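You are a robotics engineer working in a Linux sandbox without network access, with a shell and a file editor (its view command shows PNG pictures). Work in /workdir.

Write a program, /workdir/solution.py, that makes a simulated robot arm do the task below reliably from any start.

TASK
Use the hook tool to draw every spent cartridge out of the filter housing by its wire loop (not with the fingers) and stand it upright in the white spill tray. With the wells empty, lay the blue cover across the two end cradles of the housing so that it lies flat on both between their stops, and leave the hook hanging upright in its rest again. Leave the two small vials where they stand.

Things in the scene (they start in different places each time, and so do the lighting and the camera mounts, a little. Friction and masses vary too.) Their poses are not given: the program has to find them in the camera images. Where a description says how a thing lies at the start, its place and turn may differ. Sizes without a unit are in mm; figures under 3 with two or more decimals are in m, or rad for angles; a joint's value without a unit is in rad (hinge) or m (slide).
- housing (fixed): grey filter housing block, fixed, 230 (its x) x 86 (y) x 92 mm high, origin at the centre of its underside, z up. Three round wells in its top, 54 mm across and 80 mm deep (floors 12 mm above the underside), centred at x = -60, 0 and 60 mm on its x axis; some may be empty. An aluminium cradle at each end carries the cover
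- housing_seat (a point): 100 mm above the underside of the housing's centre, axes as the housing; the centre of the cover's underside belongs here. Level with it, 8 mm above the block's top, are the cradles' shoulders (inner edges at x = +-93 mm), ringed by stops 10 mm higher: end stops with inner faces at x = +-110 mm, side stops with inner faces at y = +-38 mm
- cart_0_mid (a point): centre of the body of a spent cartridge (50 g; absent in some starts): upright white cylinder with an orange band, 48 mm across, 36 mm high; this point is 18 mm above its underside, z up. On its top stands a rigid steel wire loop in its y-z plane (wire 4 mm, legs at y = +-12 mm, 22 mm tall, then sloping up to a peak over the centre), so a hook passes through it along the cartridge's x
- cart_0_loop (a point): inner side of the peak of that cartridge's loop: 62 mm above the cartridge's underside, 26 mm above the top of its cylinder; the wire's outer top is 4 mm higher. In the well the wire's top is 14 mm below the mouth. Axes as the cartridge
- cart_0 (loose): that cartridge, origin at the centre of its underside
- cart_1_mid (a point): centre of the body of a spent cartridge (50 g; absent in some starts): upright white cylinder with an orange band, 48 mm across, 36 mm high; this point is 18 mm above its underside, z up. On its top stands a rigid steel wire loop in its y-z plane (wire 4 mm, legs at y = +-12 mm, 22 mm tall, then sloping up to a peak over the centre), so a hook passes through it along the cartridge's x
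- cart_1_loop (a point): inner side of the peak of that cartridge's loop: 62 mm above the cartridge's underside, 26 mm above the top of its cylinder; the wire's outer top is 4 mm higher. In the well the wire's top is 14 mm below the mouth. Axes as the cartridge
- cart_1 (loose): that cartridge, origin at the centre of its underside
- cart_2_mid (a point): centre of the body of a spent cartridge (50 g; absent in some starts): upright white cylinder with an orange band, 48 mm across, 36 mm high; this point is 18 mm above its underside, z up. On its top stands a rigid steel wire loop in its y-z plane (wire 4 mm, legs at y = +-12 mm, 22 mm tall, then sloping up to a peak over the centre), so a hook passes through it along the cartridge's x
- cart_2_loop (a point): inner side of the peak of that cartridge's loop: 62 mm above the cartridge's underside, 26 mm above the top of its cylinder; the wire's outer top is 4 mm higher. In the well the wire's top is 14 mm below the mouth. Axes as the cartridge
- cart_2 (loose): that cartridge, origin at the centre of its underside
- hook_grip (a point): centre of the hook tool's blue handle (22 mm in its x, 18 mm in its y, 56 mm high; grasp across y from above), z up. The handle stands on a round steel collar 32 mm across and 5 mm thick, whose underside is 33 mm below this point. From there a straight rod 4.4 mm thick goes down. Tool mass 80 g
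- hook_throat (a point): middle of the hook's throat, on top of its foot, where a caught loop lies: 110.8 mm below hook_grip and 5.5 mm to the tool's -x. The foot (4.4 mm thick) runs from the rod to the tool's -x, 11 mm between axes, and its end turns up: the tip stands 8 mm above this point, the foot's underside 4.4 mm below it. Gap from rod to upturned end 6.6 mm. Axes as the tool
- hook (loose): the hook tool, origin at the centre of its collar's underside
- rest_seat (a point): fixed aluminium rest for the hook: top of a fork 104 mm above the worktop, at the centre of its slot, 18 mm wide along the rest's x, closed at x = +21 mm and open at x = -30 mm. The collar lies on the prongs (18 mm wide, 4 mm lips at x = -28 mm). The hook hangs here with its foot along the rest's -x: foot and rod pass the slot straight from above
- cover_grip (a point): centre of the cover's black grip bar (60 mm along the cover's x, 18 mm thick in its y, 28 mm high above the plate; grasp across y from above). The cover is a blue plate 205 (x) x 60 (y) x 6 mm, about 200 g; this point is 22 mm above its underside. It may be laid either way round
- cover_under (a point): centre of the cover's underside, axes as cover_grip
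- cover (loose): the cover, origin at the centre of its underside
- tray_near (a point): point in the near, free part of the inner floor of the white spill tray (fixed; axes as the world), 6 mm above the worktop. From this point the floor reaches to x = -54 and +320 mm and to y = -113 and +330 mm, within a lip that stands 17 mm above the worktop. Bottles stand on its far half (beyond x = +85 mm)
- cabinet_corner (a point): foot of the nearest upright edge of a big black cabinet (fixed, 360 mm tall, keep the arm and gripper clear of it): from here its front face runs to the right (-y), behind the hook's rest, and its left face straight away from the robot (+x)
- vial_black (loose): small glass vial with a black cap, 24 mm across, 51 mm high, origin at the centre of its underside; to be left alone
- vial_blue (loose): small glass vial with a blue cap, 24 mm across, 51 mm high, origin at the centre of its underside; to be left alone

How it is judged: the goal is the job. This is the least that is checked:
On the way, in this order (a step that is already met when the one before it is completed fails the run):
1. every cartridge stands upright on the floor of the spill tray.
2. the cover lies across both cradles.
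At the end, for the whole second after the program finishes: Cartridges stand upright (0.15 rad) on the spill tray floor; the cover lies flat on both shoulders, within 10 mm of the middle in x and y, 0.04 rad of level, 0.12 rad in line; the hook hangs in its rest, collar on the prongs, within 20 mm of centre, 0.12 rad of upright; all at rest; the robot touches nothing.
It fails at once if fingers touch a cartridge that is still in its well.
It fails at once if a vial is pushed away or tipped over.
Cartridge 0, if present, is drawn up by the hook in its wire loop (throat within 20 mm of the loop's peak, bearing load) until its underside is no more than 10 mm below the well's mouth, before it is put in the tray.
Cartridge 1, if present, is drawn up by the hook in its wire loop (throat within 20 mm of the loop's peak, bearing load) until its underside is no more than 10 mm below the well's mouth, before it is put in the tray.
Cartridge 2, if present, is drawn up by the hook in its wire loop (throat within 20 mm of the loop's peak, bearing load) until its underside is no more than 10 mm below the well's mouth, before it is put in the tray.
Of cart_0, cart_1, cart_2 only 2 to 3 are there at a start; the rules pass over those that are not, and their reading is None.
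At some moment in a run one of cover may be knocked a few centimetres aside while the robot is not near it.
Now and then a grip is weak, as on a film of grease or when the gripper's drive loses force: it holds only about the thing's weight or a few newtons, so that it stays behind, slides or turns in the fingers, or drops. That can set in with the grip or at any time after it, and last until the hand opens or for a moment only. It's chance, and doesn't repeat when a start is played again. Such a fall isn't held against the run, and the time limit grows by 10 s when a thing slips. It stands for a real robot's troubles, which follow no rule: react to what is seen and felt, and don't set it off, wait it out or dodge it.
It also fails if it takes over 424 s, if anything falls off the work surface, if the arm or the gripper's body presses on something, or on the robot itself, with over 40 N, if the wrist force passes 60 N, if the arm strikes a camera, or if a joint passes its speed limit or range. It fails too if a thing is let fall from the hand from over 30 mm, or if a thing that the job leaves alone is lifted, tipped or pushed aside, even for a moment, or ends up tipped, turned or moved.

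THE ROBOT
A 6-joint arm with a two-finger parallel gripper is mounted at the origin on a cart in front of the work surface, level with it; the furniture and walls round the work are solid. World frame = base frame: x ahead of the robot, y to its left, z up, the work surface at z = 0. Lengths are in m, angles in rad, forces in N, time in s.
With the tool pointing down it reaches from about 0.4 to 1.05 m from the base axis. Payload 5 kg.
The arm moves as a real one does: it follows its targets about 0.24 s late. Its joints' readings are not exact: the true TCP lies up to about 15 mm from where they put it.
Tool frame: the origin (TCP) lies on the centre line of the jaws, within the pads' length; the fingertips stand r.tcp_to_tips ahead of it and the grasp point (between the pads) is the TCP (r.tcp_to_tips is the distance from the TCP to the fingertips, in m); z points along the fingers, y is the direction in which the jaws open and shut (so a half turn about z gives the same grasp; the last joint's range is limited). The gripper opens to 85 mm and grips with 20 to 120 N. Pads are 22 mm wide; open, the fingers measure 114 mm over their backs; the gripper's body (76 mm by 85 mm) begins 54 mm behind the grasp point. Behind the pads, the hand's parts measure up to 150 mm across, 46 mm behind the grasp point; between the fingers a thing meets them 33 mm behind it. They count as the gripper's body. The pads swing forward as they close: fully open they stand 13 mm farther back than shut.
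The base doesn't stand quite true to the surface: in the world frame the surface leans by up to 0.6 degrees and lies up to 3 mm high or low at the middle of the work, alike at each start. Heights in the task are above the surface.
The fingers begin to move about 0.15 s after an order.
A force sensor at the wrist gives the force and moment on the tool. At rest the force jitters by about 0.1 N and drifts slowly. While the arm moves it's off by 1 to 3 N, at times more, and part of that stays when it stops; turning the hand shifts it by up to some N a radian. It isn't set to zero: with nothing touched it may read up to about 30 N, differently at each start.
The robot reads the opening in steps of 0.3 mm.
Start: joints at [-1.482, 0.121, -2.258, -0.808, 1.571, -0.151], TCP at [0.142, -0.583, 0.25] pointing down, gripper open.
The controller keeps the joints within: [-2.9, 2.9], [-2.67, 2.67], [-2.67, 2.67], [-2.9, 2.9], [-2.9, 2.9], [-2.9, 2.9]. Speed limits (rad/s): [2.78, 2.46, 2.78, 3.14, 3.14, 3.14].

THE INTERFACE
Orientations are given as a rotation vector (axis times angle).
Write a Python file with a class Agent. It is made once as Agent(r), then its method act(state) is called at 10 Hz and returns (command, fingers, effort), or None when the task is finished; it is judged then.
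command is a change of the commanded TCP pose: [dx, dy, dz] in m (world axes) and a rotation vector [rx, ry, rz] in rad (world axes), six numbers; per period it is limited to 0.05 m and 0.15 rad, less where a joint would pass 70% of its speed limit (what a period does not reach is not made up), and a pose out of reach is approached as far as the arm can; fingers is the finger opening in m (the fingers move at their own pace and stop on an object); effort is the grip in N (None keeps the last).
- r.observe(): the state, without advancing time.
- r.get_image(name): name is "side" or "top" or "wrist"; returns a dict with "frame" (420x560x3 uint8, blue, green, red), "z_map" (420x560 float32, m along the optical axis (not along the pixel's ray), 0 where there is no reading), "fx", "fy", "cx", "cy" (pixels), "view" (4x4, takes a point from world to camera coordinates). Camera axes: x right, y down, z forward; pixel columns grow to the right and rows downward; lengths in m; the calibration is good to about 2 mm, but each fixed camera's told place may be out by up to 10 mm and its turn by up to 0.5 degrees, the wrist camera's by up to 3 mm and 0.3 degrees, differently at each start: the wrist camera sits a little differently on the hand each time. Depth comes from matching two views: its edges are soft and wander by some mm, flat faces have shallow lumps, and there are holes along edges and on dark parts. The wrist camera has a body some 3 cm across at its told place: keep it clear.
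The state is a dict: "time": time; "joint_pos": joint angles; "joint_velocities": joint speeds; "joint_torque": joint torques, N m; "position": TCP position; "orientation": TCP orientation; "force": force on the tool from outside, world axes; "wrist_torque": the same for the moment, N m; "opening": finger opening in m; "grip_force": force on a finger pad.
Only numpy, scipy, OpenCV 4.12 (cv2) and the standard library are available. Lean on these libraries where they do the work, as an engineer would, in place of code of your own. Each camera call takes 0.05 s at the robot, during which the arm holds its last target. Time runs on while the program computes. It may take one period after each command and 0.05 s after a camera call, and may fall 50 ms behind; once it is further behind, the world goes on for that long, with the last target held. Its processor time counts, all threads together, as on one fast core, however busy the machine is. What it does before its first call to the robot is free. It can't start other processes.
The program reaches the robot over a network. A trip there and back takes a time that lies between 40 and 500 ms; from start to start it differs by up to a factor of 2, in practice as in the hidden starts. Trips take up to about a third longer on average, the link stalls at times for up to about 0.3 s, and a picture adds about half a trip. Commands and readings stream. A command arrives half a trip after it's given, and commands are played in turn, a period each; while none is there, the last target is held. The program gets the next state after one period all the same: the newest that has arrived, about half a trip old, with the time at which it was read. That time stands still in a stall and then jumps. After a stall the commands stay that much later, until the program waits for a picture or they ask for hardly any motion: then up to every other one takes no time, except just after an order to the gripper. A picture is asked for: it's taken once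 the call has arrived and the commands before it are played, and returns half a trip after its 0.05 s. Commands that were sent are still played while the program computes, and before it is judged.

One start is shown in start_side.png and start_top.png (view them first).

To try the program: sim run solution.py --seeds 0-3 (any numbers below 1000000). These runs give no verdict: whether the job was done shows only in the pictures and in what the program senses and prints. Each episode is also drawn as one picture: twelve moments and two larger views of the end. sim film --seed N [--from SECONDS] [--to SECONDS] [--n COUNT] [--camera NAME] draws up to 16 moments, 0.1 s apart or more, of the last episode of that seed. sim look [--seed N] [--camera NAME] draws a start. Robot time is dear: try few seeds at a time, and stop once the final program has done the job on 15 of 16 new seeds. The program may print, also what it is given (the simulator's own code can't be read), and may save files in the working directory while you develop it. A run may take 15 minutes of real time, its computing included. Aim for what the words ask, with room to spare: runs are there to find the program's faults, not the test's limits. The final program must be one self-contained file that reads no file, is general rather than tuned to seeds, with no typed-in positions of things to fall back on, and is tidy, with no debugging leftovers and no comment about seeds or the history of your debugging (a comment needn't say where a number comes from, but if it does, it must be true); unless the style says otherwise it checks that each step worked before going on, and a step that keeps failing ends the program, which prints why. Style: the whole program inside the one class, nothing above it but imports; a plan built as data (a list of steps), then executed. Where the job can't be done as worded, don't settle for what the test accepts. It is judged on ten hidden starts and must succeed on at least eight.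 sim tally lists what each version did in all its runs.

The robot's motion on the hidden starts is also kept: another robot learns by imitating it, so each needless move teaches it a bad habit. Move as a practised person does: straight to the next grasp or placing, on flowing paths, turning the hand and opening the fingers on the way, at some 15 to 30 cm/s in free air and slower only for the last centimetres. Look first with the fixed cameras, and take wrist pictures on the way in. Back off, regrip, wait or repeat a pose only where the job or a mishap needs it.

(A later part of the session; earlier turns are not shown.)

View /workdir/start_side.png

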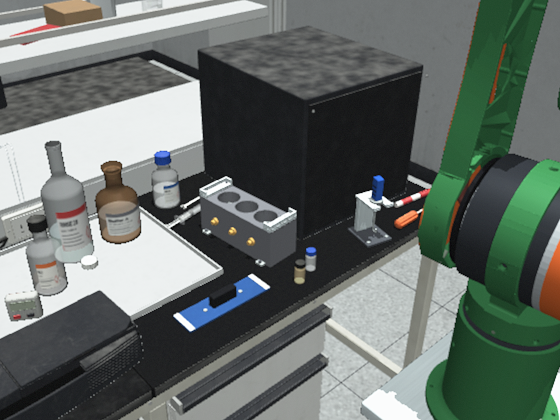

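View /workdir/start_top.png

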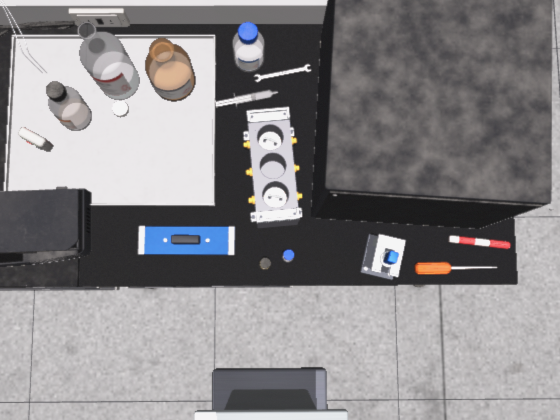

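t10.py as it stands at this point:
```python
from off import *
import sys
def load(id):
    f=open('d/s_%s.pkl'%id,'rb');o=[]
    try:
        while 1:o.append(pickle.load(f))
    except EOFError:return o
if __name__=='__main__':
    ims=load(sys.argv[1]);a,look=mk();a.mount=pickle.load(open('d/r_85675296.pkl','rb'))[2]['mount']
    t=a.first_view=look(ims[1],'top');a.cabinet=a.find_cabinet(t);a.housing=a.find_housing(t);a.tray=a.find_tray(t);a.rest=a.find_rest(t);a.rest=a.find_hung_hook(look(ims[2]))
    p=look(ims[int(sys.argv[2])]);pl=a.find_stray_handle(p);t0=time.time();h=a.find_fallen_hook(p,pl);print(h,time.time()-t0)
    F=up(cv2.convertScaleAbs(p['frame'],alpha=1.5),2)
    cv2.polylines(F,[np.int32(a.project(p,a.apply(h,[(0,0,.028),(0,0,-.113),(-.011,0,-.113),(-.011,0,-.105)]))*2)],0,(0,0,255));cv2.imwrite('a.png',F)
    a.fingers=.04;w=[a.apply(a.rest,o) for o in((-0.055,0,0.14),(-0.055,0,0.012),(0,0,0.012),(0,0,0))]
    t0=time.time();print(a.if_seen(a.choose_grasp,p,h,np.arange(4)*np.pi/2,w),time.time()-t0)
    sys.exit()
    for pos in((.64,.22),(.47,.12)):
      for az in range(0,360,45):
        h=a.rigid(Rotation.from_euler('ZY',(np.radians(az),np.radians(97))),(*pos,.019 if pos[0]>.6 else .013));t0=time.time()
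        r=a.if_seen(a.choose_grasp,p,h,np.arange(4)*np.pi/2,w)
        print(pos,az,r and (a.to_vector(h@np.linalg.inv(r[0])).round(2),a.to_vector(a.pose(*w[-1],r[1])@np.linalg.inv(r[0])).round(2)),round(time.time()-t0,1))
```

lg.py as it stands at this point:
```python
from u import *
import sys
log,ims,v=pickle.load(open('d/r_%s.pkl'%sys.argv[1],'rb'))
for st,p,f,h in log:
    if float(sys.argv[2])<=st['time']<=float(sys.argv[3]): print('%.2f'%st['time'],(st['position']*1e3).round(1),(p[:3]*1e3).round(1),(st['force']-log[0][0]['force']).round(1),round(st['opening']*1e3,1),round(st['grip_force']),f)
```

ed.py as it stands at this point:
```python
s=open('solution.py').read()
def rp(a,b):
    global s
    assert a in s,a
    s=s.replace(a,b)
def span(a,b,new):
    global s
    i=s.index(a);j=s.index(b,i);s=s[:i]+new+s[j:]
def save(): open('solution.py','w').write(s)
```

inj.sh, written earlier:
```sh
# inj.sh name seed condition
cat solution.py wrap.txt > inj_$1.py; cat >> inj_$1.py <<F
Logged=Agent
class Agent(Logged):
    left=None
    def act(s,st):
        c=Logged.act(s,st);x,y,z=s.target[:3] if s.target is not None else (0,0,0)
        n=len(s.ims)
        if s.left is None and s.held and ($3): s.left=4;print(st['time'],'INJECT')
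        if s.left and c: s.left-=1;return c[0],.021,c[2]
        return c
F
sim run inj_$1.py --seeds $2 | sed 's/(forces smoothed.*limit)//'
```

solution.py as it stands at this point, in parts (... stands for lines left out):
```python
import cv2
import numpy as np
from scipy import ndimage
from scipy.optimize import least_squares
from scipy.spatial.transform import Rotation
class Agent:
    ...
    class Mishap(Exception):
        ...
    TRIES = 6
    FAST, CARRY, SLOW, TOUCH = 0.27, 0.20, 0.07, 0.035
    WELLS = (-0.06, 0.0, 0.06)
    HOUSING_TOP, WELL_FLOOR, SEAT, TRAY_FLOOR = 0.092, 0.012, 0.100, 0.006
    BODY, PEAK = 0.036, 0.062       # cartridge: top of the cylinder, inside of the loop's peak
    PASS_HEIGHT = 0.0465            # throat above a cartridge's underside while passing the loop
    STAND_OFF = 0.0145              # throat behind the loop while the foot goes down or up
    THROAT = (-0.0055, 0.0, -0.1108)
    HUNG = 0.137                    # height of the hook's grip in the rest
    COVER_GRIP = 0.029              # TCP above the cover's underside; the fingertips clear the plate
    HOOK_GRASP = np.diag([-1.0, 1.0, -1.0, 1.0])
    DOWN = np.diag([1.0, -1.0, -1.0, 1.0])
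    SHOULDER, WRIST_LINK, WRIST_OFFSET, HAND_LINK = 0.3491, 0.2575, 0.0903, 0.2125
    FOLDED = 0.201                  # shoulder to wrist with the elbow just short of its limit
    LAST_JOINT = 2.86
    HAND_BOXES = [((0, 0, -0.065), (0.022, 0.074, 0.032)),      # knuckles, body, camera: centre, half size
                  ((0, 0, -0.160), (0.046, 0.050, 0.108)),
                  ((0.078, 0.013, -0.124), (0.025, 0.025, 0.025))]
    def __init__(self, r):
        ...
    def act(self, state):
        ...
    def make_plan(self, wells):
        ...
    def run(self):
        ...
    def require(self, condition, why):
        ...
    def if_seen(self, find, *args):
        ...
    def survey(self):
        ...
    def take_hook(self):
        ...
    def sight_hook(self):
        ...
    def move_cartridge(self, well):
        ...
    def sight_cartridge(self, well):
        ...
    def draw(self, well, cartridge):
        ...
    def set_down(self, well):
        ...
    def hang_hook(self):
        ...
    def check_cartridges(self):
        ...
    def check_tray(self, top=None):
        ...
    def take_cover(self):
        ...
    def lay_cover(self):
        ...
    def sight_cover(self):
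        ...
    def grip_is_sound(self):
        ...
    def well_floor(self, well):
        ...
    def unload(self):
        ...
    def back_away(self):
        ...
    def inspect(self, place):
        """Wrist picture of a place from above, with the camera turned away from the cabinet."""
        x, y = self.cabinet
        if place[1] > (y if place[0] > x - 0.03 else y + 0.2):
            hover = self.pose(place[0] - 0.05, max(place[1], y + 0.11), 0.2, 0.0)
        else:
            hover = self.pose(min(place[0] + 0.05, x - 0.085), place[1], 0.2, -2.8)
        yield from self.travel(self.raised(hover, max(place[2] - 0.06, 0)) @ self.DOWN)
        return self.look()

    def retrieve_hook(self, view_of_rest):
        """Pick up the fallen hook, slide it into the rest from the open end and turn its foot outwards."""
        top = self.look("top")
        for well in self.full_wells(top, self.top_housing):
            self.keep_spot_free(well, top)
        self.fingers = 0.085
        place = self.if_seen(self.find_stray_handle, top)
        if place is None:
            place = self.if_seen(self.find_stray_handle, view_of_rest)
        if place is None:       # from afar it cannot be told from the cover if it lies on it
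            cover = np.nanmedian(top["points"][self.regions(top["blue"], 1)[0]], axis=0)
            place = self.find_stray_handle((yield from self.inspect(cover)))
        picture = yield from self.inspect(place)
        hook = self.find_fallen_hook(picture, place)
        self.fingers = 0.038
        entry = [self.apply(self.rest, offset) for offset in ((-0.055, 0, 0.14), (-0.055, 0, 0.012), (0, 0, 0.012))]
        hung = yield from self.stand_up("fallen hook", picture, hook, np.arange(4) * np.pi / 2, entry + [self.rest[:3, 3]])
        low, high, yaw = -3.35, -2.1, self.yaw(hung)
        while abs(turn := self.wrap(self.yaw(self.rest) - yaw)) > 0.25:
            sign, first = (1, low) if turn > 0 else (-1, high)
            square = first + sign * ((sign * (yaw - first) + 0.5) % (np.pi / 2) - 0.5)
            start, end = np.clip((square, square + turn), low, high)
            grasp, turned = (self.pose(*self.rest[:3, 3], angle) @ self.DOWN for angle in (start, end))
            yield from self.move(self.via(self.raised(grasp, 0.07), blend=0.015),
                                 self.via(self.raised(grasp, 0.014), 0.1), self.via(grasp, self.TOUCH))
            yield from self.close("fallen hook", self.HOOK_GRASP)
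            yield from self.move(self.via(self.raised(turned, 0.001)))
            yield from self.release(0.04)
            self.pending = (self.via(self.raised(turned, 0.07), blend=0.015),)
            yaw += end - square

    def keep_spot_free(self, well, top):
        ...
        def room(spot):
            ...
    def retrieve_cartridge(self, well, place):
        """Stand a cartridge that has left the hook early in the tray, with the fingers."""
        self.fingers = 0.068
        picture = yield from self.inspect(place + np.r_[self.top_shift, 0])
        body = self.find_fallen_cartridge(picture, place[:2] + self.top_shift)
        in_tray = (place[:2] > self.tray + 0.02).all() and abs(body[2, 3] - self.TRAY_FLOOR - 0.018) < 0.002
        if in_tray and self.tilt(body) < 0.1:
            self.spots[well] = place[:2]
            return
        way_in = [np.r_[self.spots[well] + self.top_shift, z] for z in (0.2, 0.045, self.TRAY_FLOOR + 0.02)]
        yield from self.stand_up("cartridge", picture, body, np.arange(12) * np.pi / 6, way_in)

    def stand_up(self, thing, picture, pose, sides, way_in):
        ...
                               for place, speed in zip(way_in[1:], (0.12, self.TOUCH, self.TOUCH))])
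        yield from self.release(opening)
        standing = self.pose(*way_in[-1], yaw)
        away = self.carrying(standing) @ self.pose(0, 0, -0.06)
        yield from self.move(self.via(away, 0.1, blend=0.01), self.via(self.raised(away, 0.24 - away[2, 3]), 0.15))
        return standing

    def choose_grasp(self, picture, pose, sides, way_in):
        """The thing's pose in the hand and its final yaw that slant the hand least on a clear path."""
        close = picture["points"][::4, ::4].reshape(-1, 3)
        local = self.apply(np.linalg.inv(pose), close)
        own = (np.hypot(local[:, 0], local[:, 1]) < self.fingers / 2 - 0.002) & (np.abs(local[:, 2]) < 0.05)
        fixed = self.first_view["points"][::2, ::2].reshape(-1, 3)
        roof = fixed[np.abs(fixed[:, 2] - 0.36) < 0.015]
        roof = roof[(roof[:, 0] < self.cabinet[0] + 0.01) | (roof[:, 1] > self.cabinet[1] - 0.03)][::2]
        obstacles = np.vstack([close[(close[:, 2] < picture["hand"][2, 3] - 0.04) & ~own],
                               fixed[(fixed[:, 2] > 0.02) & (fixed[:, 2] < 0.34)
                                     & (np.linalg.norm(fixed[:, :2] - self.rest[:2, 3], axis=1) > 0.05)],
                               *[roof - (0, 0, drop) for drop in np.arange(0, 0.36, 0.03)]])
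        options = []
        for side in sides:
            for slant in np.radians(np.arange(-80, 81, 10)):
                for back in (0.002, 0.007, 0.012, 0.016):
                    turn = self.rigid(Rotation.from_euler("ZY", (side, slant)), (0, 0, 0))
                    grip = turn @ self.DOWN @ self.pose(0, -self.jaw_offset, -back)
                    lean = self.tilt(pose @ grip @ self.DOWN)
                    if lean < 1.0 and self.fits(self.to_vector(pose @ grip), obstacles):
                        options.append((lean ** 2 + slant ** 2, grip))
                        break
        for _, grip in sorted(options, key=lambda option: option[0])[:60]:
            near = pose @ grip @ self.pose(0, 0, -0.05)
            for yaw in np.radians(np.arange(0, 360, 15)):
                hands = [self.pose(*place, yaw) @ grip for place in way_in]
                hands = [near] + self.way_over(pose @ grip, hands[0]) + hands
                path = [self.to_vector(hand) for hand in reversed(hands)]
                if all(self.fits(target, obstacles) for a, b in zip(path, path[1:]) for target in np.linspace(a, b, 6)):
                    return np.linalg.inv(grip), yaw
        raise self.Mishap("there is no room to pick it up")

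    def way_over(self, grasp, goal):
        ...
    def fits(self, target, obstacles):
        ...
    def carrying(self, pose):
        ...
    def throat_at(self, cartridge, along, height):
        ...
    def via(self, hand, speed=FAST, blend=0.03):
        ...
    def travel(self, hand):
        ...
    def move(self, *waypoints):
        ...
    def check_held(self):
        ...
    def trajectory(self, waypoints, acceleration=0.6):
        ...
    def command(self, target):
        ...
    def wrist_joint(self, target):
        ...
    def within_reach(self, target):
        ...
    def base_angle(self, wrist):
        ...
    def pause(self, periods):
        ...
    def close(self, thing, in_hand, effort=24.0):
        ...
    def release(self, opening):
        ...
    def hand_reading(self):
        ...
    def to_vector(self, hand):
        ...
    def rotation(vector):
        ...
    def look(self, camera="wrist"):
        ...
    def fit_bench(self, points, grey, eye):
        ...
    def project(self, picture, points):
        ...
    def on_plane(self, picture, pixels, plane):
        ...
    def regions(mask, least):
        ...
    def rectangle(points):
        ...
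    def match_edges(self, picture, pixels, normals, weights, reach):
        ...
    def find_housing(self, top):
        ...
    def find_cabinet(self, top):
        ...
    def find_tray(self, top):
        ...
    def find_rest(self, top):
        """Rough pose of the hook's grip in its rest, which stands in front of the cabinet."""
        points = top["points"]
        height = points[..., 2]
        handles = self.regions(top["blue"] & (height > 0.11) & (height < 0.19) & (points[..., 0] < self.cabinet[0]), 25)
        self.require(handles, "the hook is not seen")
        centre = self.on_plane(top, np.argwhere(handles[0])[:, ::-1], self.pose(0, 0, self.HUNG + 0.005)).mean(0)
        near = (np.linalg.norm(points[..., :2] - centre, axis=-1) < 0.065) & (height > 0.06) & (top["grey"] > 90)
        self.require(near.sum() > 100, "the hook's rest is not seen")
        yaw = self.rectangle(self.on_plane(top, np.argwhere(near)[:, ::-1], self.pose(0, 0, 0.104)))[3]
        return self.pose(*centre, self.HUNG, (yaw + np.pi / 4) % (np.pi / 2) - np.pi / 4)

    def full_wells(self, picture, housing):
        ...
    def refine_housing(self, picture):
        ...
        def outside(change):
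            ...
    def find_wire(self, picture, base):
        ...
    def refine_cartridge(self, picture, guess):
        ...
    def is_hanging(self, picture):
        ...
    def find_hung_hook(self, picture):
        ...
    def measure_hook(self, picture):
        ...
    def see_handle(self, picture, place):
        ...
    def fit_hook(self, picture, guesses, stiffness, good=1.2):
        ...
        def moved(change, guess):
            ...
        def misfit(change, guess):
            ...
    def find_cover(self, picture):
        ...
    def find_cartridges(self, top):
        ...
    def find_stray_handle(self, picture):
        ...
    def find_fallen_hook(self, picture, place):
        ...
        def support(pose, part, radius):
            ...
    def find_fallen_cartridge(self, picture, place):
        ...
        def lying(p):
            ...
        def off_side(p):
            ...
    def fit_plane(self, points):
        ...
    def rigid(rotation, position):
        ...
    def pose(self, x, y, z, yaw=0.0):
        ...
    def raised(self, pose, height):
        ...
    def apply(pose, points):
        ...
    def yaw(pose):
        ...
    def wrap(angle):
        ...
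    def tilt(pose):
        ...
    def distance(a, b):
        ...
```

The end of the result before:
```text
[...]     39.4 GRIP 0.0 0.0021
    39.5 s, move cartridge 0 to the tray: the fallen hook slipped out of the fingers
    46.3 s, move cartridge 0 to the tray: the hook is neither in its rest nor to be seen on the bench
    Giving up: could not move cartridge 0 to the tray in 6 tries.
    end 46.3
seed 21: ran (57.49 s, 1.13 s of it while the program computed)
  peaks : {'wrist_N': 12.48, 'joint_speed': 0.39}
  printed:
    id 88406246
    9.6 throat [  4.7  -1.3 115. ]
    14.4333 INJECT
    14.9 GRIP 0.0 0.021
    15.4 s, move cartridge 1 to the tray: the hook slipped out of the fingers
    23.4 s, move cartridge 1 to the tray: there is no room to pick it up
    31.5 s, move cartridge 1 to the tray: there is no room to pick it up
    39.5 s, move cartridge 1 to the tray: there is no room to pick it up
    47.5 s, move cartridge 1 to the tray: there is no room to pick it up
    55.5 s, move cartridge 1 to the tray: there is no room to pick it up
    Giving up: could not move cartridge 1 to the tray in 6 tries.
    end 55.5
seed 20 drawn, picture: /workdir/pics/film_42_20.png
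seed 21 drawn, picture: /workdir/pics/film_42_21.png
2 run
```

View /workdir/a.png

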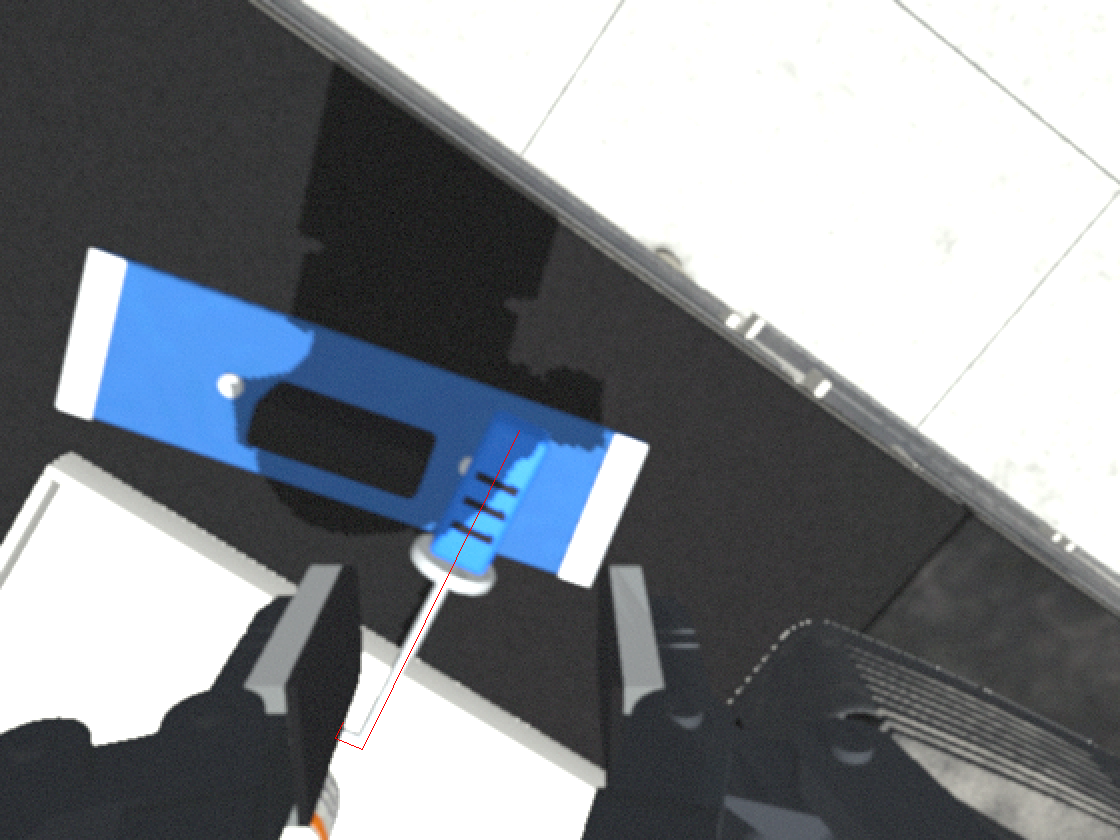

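```bash
cd /workdir; sim film --seed 18 --from 33 --to 42.5 --n 8; sim film --seed 20 --from 29 --to 39.5 --n 8; python3 t10.py 88406246 7;cp a.png b2.png; python3 -c "
from t10 import *
A=load('5221803')[-3:]+load('88406394')[6:9]+load('88406246')[5:8]
F=[i['frame'] for i in A]
cv2.imwrite('a.png',np.vstack([np.hstack(F[i:i+3]) for i in (0,3,6)]))
cv2.imwrite('b1.png',np.vstack([cv2.imread(f) for f in sorted(glob.glob('pics/part_*_18.png')+glob.glob('pics/part_*_20.png'))]))"; python3 lg.py 88406394 37.5 39.2
```

View /workdir/a.png

View /workdir/b1.png

```text
picture: /workdir/pics/part_3_18.png
picture: /workdir/pics/part_4_20.png
[[-0.3554 -0.3917 -0.8487  0.562 ]
 [-0.1694  0.9199 -0.3537  0.1511]
 [ 0.9193  0.018  -0.3933  0.0214]
 [ 0.      0.      0.      1.    ]] 0.36766910552978516
None 0.0426177978515625
38.10 [ 391.3 -259.3  287.6] [ 391.8 -260.   276.7] [ 0.2 -0.4 -1. ] 19.5 45 0.0
38.19 [ 391.2 -259.1  289. ] [ 392.  -260.2  265. ] [ 0.1 -0.2 -0.9] 19.5 45 0.0
38.30 [ 391.3 -259.4  290.1] [ 392.2 -260.4  253.2] [ 0.  -0.4 -0.8] 19.5 45 0.0
38.40 [ 391.5 -259.9  290.1] [ 392.5 -260.6  241.4] [ 0.2 -0.7 -1. ] 19.5 45 0.0
38.50 [ 391.6 -260.1  288.7] [ 392.7 -260.8  229.6] [-0.1 -0.5 -0.9] 19.5 45 0.0
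38.58 [ 392.2 -261.4  286. ] [ 392.9 -261.   217.8] [ 0.4 -0.7 -0.5] 19.5 45 0.0
38.70 [ 392.4 -261.8  277.3] [ 393.2 -261.3  206. ] [ 0.2 -0.8 -0.1] 19.5 45 0.0
38.79 [ 392.1 -261.   267.3] [ 393.4 -261.5  194.3] [-0.2 -0.3 -0.2] 19.5 45 0.0
38.90 [ 392.  -260.8  255.7] [ 393.4 -261.5  194.3] [-16.1   4.2  40.7] 19.5 55 0.0
39.00 [ 392.2 -261.3  244.3] [ 393.4 -261.5  194.3] [-5.  -0.7  2.2] 19.5 49 0.0
39.10 [ 392.1 -261.   232.8] [ 393.4 -261.5  194.3] [-5.8 -0.4  1.2] 19.5 45 0.0
39.19 [ 392.3 -261.2  222.4] [ 393.4 -261.5  194.3] [-3.7 -0.9  0.2] 18.9 44 0.0
```

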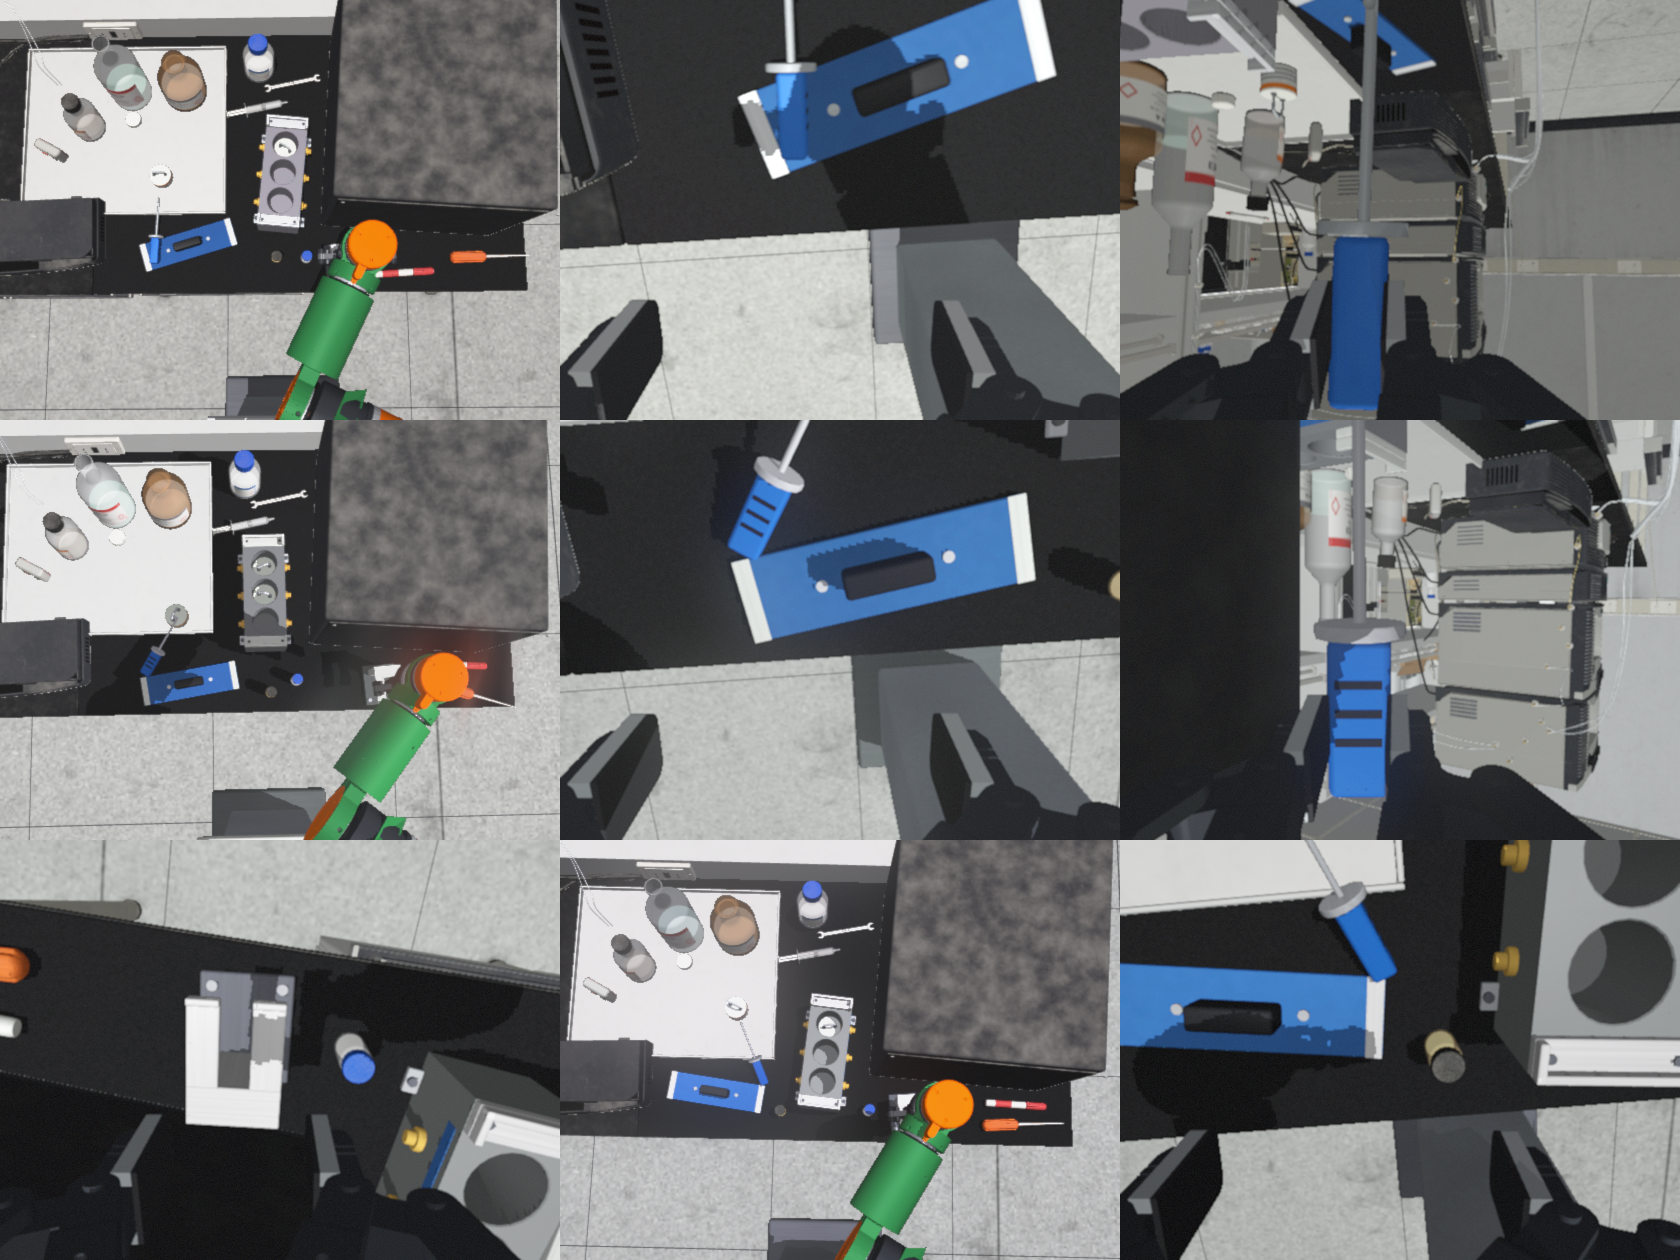

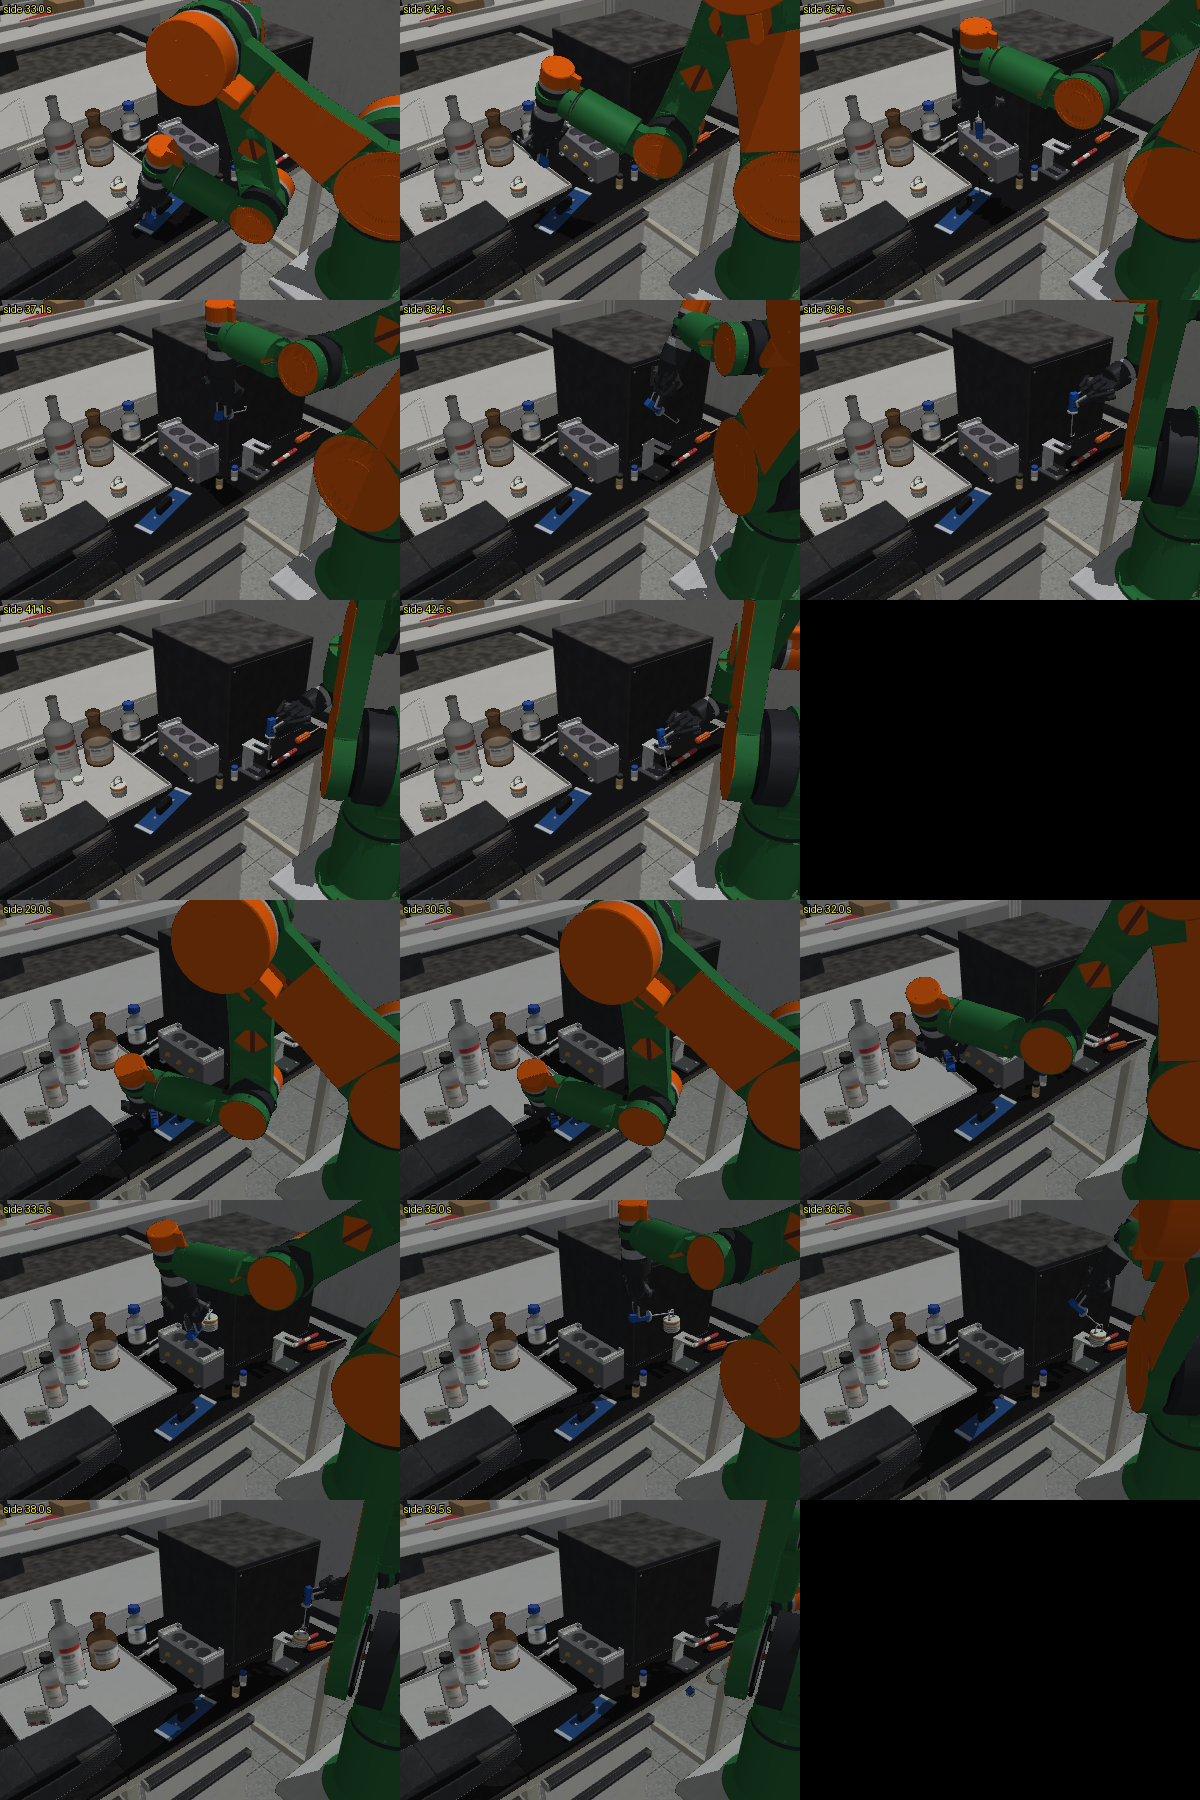

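```bash
cd /workdir; python3 - <<'E'
from ed import *
rp("place[0] - 0.05, max","place[0] - 0.005, max")
span("        entry = [self.apply(self.rest, offset)","        while abs(turn",'''        way_in = [self.apply(self.rest, (x, 0, z)) for x, z in ((-0.055, 0.14), (-0.055, 0.014), (0, 0.014), (0, 0.001))]
        yaw = yield from self.grasp_fallen("fallen hook", picture, hook, np.arange(4) * np.pi / 2, way_in)
        throat = self.apply(hook, self.THROAT)[:2] - self.top_shift
        if any(np.linalg.norm(cartridge[:2] - throat) < 0.03 for cartridge in self.find_cartridges(top)):
            for out_of_loop in (-0.01 * hook[:2, 2], 0.016 * hook[:2, 0]):
                hook = self.pose(*out_of_loop, 0.002) @ hook
                self.pending += (self.via(self.carrying(hook), self.TOUCH, blend=0.001),)
        outside, inside, hung = (self.pose(*place, yaw) for place in way_in[1:])
        yield from self.carry_upright(hook, self.pose(*way_in[0], yaw), self.raised(outside, 0.02))
        self.align_with_rest()
        yield from self.move(*[self.via(self.carrying(pose), self.TOUCH, blend=0.005) for pose in (outside, inside, hung)])
        yield from self.withdraw(hung, 0.038)
        yield from self.turn_hook(yaw)

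    def align_with_rest(self):
        """Correct for the arm's error with the hand at a slant: height by the wrist, place from the top."""
        picture = self.look()
        hook = self.if_seen(self.fit_hook, picture, [picture["hand"] @ self.in_hand], (20, 20, 20))
        if hook is not None:
            self.in_hand = np.linalg.inv(picture["hand"]) @ hook
        hook = np.linalg.inv(self.bench) @ self.rigid(self.rotation(self.target), self.target[:3]) @ self.in_hand
        top = self.look("top")
        seen = self.on_plane(top, np.argwhere(top["blue"])[:, ::-1], self.pose(0, 0, hook[2, 3] + 0.005))
        seen = seen[np.linalg.norm(seen - hook[:2, 3], axis=1) < 0.04]
        if len(seen) > 40:
            place = seen.mean(0) + (self.rest - self.find_rest(self.first_view))[:2, 3]
            self.bench = self.bench @ self.pose(*hook[:2, 3] - place, 0)

    def turn_hook(self, yaw):
        """Turn the hook in its rest until its foot points outwards, in strokes that miss the cabinet."""
        low, high = -3.35, -2.1
''')
span('        yield from self.stand_up("cartridge"',"    def choose_grasp",'''        yaw = yield from self.grasp_fallen("cartridge", picture, body, np.arange(12) * np.pi / 6, way_in)
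        above, near, standing = (self.pose(*place, yaw) for place in way_in)
        yield from self.carry_upright(body, above, near)
        self.look()
        yield from self.move(self.via(self.carrying(standing), self.TOUCH))
        yield from self.withdraw(standing, 0.068)

    def grasp_fallen(self, thing, picture, pose, sides, way_in):
        """Grasp a fallen thing so that it can be brought upright along way_in; returns its yaw there."""
        in_hand, yaw = self.choose_grasp(picture, pose, sides, way_in)
        grasp = pose @ np.linalg.inv(in_hand)
        near = grasp @ self.pose(0, 0, -0.05)
        yield from self.move(self.via(self.raised(near, 0.2 - near[2, 3]), 0.15), self.via(near, self.CARRY, blend=0.015),
                             self.via(grasp, self.TOUCH))
        yield from self.close(thing, in_hand, 30.0)
        return yaw

    def carry_upright(self, fallen, above, near):
        way = self.way_over(self.carrying(fallen), self.carrying(above)) + [self.carrying(above), self.carrying(near)]
        yield from self.move(*[self.via(hand, 0.12) for hand in way])

    def withdraw(self, pose, opening):
        yield from self.release(opening)
        away = self.carrying(pose) @ self.pose(0, 0, -0.06)
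        high = self.raised(away, 0.26 - away[2, 3])
        upright = self.pose(*pose[:2, 3] - (0.015, 0), 0.26, self.yaw(high)) @ self.DOWN
        yield from self.move(self.via(away, 0.1, blend=0.01), self.via(high, 0.12), self.via(upright, 0.12))

''')
rp("""        centre = self.on_plane(top, np.argwhere(handles[0])[:, ::-1], self.pose(0, 0, self.HUNG + 0.005)).mean(0)
""","""        handle = ndimage.binary_dilation(handles[0], iterations=6, mask=top["blue"])
        centre = self.on_plane(top, np.argwhere(handle)[:, ::-1], self.pose(0, 0, self.HUNG + 0.005)).mean(0)
""")
rp("(0.2, 0.045, self.TRAY_FLOOR + 0.02)","(0.2, 0.05, self.TRAY_FLOOR + 0.022)")
save()
E
cat solution.py wrap.txt > tip.py; cat >> tip.py <<'E'
Logged=Agent
class Agent(Logged):
    once=True
    def set_down(s,well):
        yield from Logged.set_down(s,well)
        if s.once:
            s.once=False;place=s.pose(*s.spots[well]+s.top_shift,s.TRAY_FLOOR,s.loop_yaw[well])
            s.pending=s.pending[:3]+tuple(s.via(s.throat_at(place,a,h),.2,.002) for a,h in((-.0185,.085),(.02,.085),(.02,.055),(-.04,.055),(-.04,.15)))
E
bash inj.sh D 18 "n==6 and y>0.2 and z>.2 and s.state['time']>s.ims[-1]['t']+1.5";  bash inj.sh E 20 "n==5 and y>0.165"; sim run tip.py --seeds 21
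```

```text
seed 18: ran (96.71 s, 0.38 s of it while the program computed)
  peaks : {'wrist_N': 18.04, 'joint_speed': 0.42}
  printed:
    id 43392854
    10.4 throat [  6.5  -0.2 113.8]
    18.6917 INJECT
    19.2 GRIP 0.9 0.0181
    19.7 s, move cartridge 2 to the tray: the hook slipped out of the fingers
    Job done.
    end 94.2
seed 18 drawn, picture: /workdir/pics/film_43_18.png
1 run
seed 20: ran (64.48 s, 0.88 s of it while the program computed)
  peaks : {'wrist_N': 12.73, 'joint_speed': 0.4}
  printed:
    id 7159629
    9.8 throat [  6.2  -0.9 113.8]
    15.1583 INJECT
    15.7 GRIP 0.0 0.0208
    16.2 s, move cartridge 0 to the tray: the hook slipped out of the fingers
    25.1 s, move cartridge 0 to the tray: there is no room to pick it up
    34.4 s, move cartridge 0 to the tray: there is no room to pick it up
    43.8 s, move cartridge 0 to the tray: there is no room to pick it up
    53.1 s, move cartridge 0 to the tray: there is no room to pick it up
    62.3 s, move cartridge 0 to the tray: there is no room to pick it up
    Giving up: could not move cartridge 0 to the tray in 6 tries.
    end 62.3
seed 20 drawn, picture: /workdir/pics/film_44_20.png
1 run
seed 21: ran (54.66 s, 0.2 s of it while the program computed)
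  peaks (forces smoothed over 0.04 s; joint_speed as a share of its limit): {'wrist_N': 12.2, 'joint_speed': 0.42}
  printed:
    id 22487128
    9.7 throat [  4.1  -1.3 115. ]
    15.6 throat [  5.7  -1.  114.7]
    41.5 s, check the wells and the tray: cartridge 1 was not at its place in the tray
    Job done.
    end 52.4
seed 21 drawn, picture: /workdir/pics/film_45_21.png
1 run
```

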